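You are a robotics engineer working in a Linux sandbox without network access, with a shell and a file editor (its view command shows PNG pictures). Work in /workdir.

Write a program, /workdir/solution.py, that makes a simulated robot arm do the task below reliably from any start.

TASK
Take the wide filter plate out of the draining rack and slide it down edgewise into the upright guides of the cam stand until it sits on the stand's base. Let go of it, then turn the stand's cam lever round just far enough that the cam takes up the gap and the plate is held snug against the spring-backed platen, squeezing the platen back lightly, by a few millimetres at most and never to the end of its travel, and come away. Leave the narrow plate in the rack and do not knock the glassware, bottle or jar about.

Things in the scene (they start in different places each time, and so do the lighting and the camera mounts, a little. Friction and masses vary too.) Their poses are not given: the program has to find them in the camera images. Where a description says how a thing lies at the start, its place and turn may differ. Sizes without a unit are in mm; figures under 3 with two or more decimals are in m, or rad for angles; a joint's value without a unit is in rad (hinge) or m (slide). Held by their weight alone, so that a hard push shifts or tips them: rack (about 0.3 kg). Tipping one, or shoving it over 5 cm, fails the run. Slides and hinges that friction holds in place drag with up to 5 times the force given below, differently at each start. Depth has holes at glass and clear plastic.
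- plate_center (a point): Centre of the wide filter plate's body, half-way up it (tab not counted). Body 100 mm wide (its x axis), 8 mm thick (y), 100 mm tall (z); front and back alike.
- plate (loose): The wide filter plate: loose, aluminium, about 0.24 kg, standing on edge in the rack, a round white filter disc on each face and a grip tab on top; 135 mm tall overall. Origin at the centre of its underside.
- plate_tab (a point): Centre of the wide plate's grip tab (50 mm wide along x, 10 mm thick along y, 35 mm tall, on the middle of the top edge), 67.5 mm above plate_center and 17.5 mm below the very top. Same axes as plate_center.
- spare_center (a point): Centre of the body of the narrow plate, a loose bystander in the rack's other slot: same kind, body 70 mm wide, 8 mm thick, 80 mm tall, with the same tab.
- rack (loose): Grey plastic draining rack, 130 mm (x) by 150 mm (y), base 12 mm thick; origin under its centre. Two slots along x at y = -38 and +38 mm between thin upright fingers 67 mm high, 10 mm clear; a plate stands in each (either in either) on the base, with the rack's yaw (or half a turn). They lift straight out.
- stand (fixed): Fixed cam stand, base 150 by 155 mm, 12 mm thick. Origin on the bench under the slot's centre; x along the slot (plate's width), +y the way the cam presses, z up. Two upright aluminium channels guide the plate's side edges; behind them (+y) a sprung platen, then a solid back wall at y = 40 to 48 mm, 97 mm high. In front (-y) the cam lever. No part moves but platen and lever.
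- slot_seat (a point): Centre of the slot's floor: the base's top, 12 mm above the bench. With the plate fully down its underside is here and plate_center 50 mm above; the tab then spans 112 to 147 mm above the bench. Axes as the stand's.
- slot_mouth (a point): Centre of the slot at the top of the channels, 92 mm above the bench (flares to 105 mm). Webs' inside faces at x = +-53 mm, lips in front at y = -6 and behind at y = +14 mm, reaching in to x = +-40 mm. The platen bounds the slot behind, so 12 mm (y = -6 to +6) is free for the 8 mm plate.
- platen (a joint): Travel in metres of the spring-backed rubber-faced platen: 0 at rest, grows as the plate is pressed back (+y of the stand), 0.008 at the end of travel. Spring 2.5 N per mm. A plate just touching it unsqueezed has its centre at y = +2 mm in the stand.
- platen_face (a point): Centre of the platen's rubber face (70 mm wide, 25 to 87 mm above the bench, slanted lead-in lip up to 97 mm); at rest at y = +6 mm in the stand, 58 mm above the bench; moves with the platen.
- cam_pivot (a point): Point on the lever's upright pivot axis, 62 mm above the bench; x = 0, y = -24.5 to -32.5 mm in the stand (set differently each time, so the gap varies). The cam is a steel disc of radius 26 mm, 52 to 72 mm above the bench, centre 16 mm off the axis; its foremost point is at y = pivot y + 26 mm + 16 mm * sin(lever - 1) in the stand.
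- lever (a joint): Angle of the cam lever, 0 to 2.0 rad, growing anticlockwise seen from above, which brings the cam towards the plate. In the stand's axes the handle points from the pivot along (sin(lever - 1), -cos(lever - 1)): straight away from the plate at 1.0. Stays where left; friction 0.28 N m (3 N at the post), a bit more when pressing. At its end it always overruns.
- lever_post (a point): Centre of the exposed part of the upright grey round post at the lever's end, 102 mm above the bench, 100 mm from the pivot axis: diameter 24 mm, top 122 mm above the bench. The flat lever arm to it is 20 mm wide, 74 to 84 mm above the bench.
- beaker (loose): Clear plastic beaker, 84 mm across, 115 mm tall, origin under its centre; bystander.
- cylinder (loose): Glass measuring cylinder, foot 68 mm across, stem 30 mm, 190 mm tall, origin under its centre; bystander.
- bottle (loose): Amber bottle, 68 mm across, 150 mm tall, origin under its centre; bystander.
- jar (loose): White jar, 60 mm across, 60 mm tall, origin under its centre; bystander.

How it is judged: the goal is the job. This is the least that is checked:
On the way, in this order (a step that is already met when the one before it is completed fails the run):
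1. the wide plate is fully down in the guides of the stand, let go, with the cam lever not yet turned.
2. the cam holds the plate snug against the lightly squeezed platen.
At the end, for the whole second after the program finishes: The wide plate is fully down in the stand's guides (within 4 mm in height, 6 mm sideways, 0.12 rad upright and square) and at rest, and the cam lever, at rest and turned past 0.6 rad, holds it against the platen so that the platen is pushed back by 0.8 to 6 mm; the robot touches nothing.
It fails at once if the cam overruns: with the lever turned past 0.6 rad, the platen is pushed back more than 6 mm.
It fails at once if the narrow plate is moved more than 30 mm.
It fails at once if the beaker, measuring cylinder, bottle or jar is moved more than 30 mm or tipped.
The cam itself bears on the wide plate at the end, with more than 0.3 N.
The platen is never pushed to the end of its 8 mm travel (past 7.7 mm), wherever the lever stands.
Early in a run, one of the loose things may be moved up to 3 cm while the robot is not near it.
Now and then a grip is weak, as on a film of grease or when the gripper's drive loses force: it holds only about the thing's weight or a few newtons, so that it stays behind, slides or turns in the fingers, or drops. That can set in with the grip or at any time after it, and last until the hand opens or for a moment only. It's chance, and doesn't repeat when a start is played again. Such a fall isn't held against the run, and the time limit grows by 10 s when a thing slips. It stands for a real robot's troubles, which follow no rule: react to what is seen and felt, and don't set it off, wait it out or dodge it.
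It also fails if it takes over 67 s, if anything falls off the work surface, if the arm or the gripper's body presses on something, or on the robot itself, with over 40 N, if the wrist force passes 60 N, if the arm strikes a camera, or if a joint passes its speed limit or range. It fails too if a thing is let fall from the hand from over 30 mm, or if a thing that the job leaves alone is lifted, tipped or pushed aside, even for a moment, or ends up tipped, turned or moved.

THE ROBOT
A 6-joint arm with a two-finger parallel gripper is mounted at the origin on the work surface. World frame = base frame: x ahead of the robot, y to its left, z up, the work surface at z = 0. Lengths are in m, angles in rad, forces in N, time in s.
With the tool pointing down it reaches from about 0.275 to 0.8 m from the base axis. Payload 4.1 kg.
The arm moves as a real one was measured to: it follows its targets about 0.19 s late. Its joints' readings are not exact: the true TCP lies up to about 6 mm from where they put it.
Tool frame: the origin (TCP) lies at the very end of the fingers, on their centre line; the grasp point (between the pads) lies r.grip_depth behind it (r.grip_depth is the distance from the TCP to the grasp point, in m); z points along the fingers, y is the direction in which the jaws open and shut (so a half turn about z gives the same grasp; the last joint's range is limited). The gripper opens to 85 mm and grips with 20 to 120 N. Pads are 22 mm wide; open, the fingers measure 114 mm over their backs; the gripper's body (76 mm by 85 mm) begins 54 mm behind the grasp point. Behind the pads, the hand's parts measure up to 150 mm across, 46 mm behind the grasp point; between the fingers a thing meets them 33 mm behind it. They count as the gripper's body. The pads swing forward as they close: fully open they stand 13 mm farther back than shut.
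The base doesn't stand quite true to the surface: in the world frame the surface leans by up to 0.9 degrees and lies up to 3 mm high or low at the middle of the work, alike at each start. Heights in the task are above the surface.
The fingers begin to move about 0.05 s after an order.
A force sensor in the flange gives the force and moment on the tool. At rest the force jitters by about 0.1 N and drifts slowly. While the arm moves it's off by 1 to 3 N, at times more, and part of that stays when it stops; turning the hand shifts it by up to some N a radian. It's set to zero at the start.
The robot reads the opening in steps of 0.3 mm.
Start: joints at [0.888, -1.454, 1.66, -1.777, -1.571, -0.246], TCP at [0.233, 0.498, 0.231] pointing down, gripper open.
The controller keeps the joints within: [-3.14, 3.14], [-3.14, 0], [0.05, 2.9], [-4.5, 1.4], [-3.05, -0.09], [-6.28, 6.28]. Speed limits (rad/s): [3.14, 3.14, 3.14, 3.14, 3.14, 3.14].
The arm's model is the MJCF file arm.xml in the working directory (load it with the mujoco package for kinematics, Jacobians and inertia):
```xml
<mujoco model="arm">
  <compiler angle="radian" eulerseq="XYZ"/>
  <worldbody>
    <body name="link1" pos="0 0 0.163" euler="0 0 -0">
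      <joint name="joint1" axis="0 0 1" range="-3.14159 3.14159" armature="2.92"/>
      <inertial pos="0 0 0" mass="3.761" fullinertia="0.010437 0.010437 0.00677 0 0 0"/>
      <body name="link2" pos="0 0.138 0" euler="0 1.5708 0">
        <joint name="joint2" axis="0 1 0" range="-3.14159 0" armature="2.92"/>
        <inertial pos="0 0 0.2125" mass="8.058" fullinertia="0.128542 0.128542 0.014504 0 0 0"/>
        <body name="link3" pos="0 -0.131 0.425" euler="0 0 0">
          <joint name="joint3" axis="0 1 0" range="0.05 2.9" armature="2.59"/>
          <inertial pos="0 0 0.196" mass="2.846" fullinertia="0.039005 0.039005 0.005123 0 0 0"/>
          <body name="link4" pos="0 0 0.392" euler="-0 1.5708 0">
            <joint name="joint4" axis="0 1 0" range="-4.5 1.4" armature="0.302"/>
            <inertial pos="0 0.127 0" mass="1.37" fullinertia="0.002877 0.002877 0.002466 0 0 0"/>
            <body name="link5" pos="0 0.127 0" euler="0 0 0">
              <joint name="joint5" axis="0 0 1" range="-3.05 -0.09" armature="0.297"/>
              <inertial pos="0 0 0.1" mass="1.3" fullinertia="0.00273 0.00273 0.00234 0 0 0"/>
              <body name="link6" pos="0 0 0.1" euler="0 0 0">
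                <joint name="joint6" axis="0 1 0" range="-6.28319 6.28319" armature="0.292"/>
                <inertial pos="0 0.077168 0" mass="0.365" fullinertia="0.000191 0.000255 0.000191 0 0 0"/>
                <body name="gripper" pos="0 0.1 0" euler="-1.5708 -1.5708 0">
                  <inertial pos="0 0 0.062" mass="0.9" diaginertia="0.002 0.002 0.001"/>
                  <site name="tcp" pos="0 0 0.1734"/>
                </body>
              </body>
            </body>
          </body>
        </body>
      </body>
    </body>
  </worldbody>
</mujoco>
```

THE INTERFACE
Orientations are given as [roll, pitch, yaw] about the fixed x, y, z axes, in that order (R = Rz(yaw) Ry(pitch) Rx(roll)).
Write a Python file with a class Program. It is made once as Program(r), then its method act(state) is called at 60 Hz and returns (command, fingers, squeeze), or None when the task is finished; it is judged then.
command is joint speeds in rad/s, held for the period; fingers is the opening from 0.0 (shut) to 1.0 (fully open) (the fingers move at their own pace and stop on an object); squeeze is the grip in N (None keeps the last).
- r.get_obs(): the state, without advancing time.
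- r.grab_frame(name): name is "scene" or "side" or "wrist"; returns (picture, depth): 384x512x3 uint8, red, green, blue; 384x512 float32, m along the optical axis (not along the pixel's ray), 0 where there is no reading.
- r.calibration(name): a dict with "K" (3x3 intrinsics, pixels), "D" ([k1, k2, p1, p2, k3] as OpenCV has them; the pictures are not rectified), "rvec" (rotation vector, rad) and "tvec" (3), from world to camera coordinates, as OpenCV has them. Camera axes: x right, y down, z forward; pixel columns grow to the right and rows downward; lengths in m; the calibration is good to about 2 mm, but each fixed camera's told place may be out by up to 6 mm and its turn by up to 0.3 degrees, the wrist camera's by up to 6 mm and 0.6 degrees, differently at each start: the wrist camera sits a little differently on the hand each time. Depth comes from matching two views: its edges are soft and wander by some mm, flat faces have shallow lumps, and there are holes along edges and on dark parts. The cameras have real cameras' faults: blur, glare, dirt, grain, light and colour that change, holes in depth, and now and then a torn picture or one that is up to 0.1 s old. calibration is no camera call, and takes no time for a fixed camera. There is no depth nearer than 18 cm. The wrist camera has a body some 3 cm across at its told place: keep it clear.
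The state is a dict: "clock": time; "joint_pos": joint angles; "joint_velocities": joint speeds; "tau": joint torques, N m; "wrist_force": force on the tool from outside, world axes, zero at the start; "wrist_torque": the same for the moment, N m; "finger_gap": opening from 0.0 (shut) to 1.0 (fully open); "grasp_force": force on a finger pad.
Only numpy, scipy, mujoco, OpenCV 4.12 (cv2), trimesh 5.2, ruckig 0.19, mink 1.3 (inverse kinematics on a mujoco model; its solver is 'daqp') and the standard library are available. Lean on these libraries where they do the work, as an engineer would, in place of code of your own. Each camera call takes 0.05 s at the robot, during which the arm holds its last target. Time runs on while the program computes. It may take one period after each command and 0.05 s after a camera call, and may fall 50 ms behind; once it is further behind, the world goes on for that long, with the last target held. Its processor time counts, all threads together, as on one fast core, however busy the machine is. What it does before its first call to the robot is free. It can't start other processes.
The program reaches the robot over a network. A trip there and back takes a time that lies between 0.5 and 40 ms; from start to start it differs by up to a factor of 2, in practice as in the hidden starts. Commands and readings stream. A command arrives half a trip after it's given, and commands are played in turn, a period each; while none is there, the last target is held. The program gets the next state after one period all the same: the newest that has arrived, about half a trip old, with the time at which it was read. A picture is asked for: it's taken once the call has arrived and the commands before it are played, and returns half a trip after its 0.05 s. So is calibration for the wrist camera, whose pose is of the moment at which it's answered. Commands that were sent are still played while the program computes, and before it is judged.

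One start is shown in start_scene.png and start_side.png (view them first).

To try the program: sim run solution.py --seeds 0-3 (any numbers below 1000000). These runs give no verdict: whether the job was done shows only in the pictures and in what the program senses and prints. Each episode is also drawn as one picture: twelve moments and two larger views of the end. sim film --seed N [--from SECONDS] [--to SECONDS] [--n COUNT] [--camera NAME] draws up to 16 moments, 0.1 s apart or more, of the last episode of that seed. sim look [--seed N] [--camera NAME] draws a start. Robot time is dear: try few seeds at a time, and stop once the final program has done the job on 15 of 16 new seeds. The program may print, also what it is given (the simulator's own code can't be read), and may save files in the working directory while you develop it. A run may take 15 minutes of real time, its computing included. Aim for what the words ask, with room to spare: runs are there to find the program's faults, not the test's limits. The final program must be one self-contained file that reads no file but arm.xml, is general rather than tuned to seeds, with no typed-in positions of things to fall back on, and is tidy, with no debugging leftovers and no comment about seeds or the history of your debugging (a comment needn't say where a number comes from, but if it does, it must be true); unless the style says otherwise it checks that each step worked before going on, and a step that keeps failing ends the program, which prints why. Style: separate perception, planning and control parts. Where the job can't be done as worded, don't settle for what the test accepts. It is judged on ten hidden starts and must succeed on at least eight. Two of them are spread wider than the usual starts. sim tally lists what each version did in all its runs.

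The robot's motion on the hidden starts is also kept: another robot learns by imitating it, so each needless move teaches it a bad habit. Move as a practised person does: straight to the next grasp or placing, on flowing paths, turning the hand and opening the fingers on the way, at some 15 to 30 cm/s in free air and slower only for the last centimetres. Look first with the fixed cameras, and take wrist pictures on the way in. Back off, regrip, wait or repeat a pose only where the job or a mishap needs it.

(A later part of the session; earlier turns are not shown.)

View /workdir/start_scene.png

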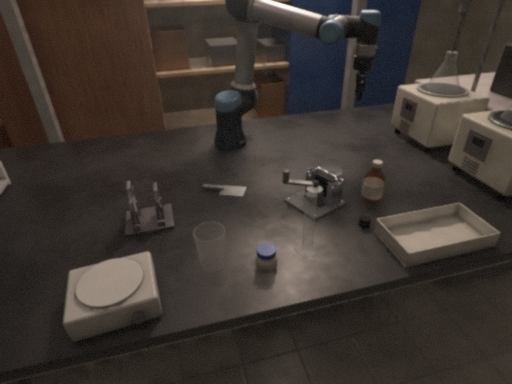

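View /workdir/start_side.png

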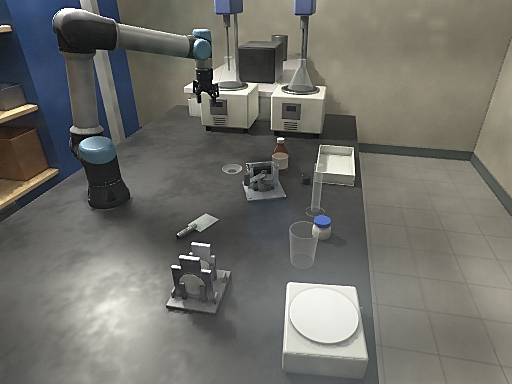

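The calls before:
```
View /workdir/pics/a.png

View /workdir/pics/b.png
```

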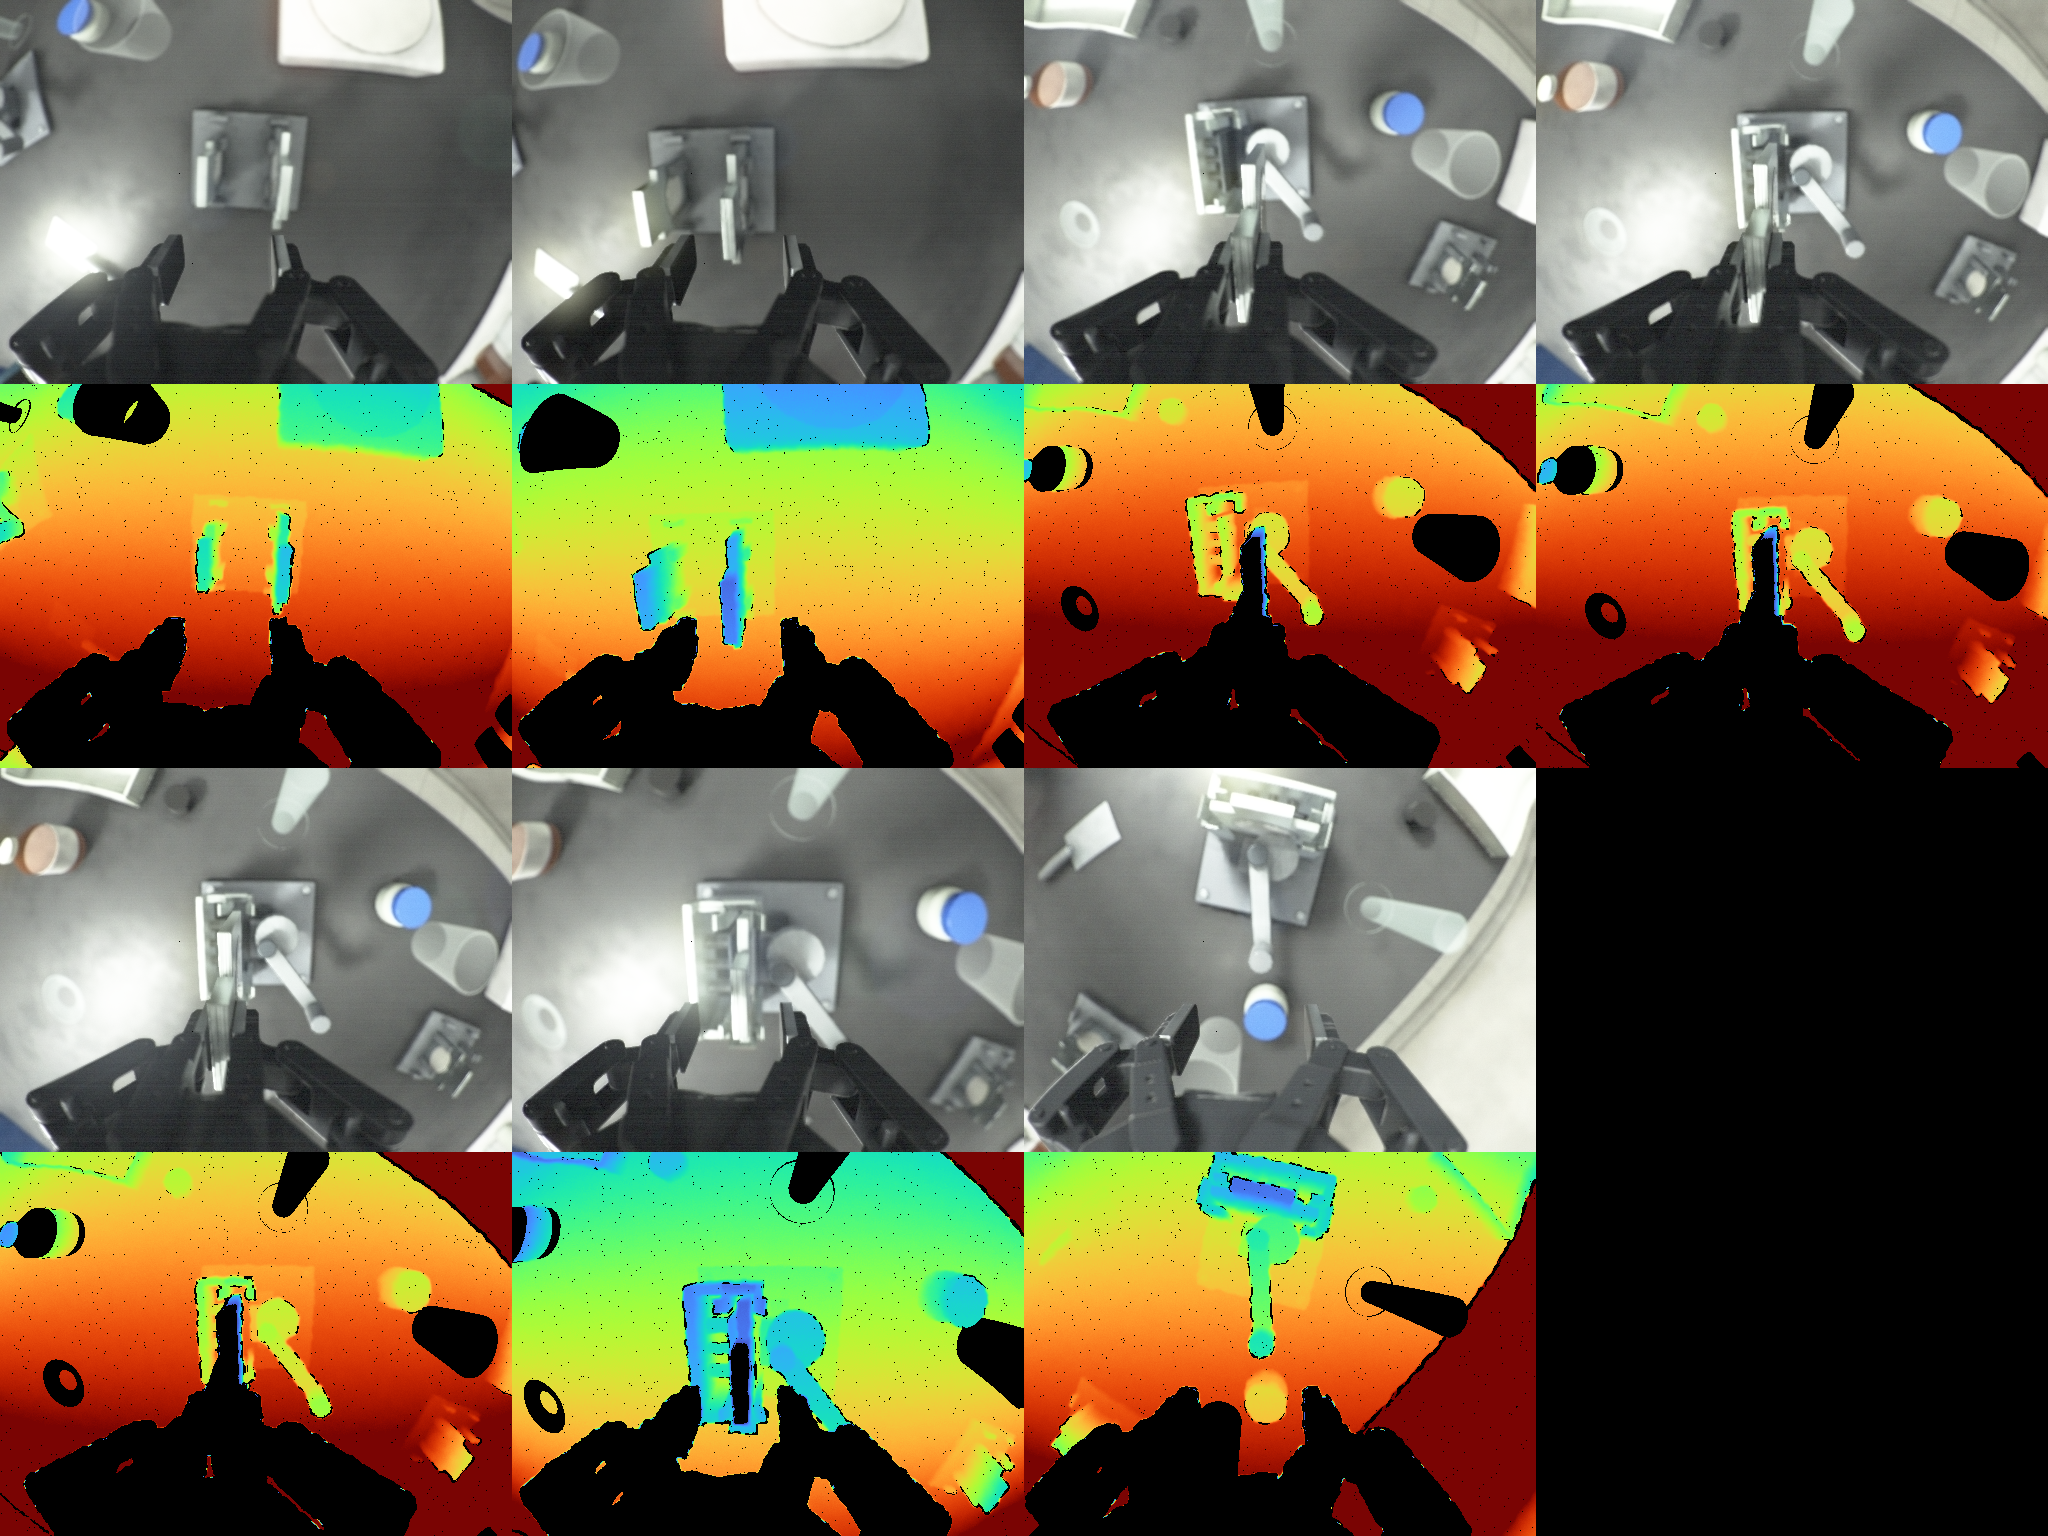

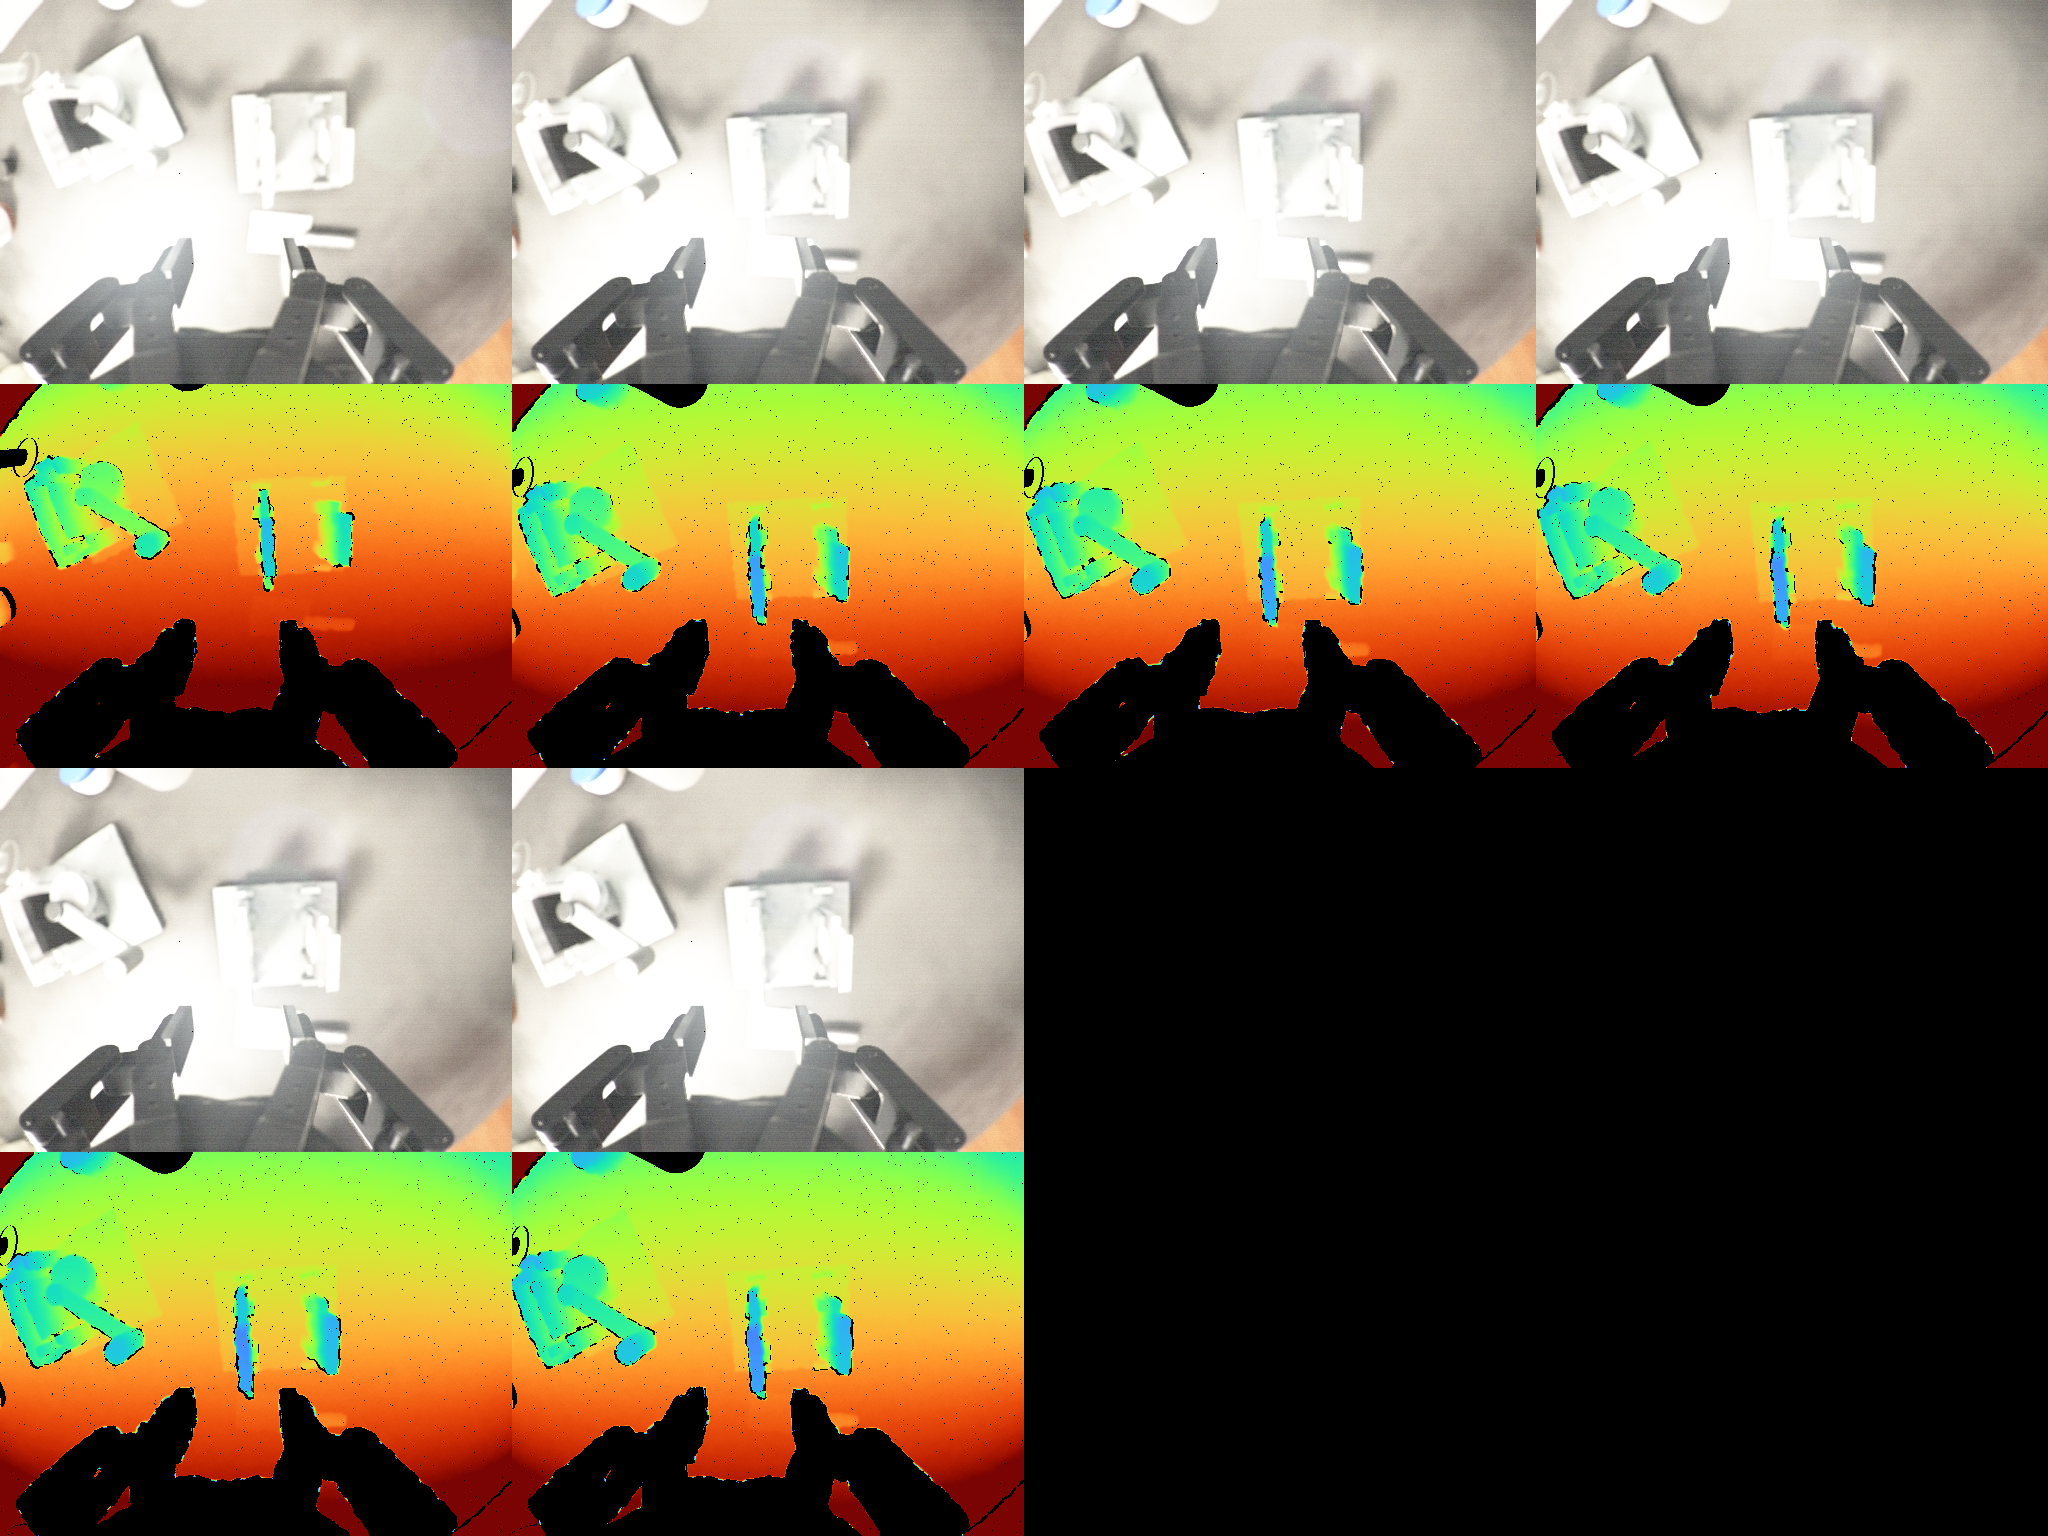

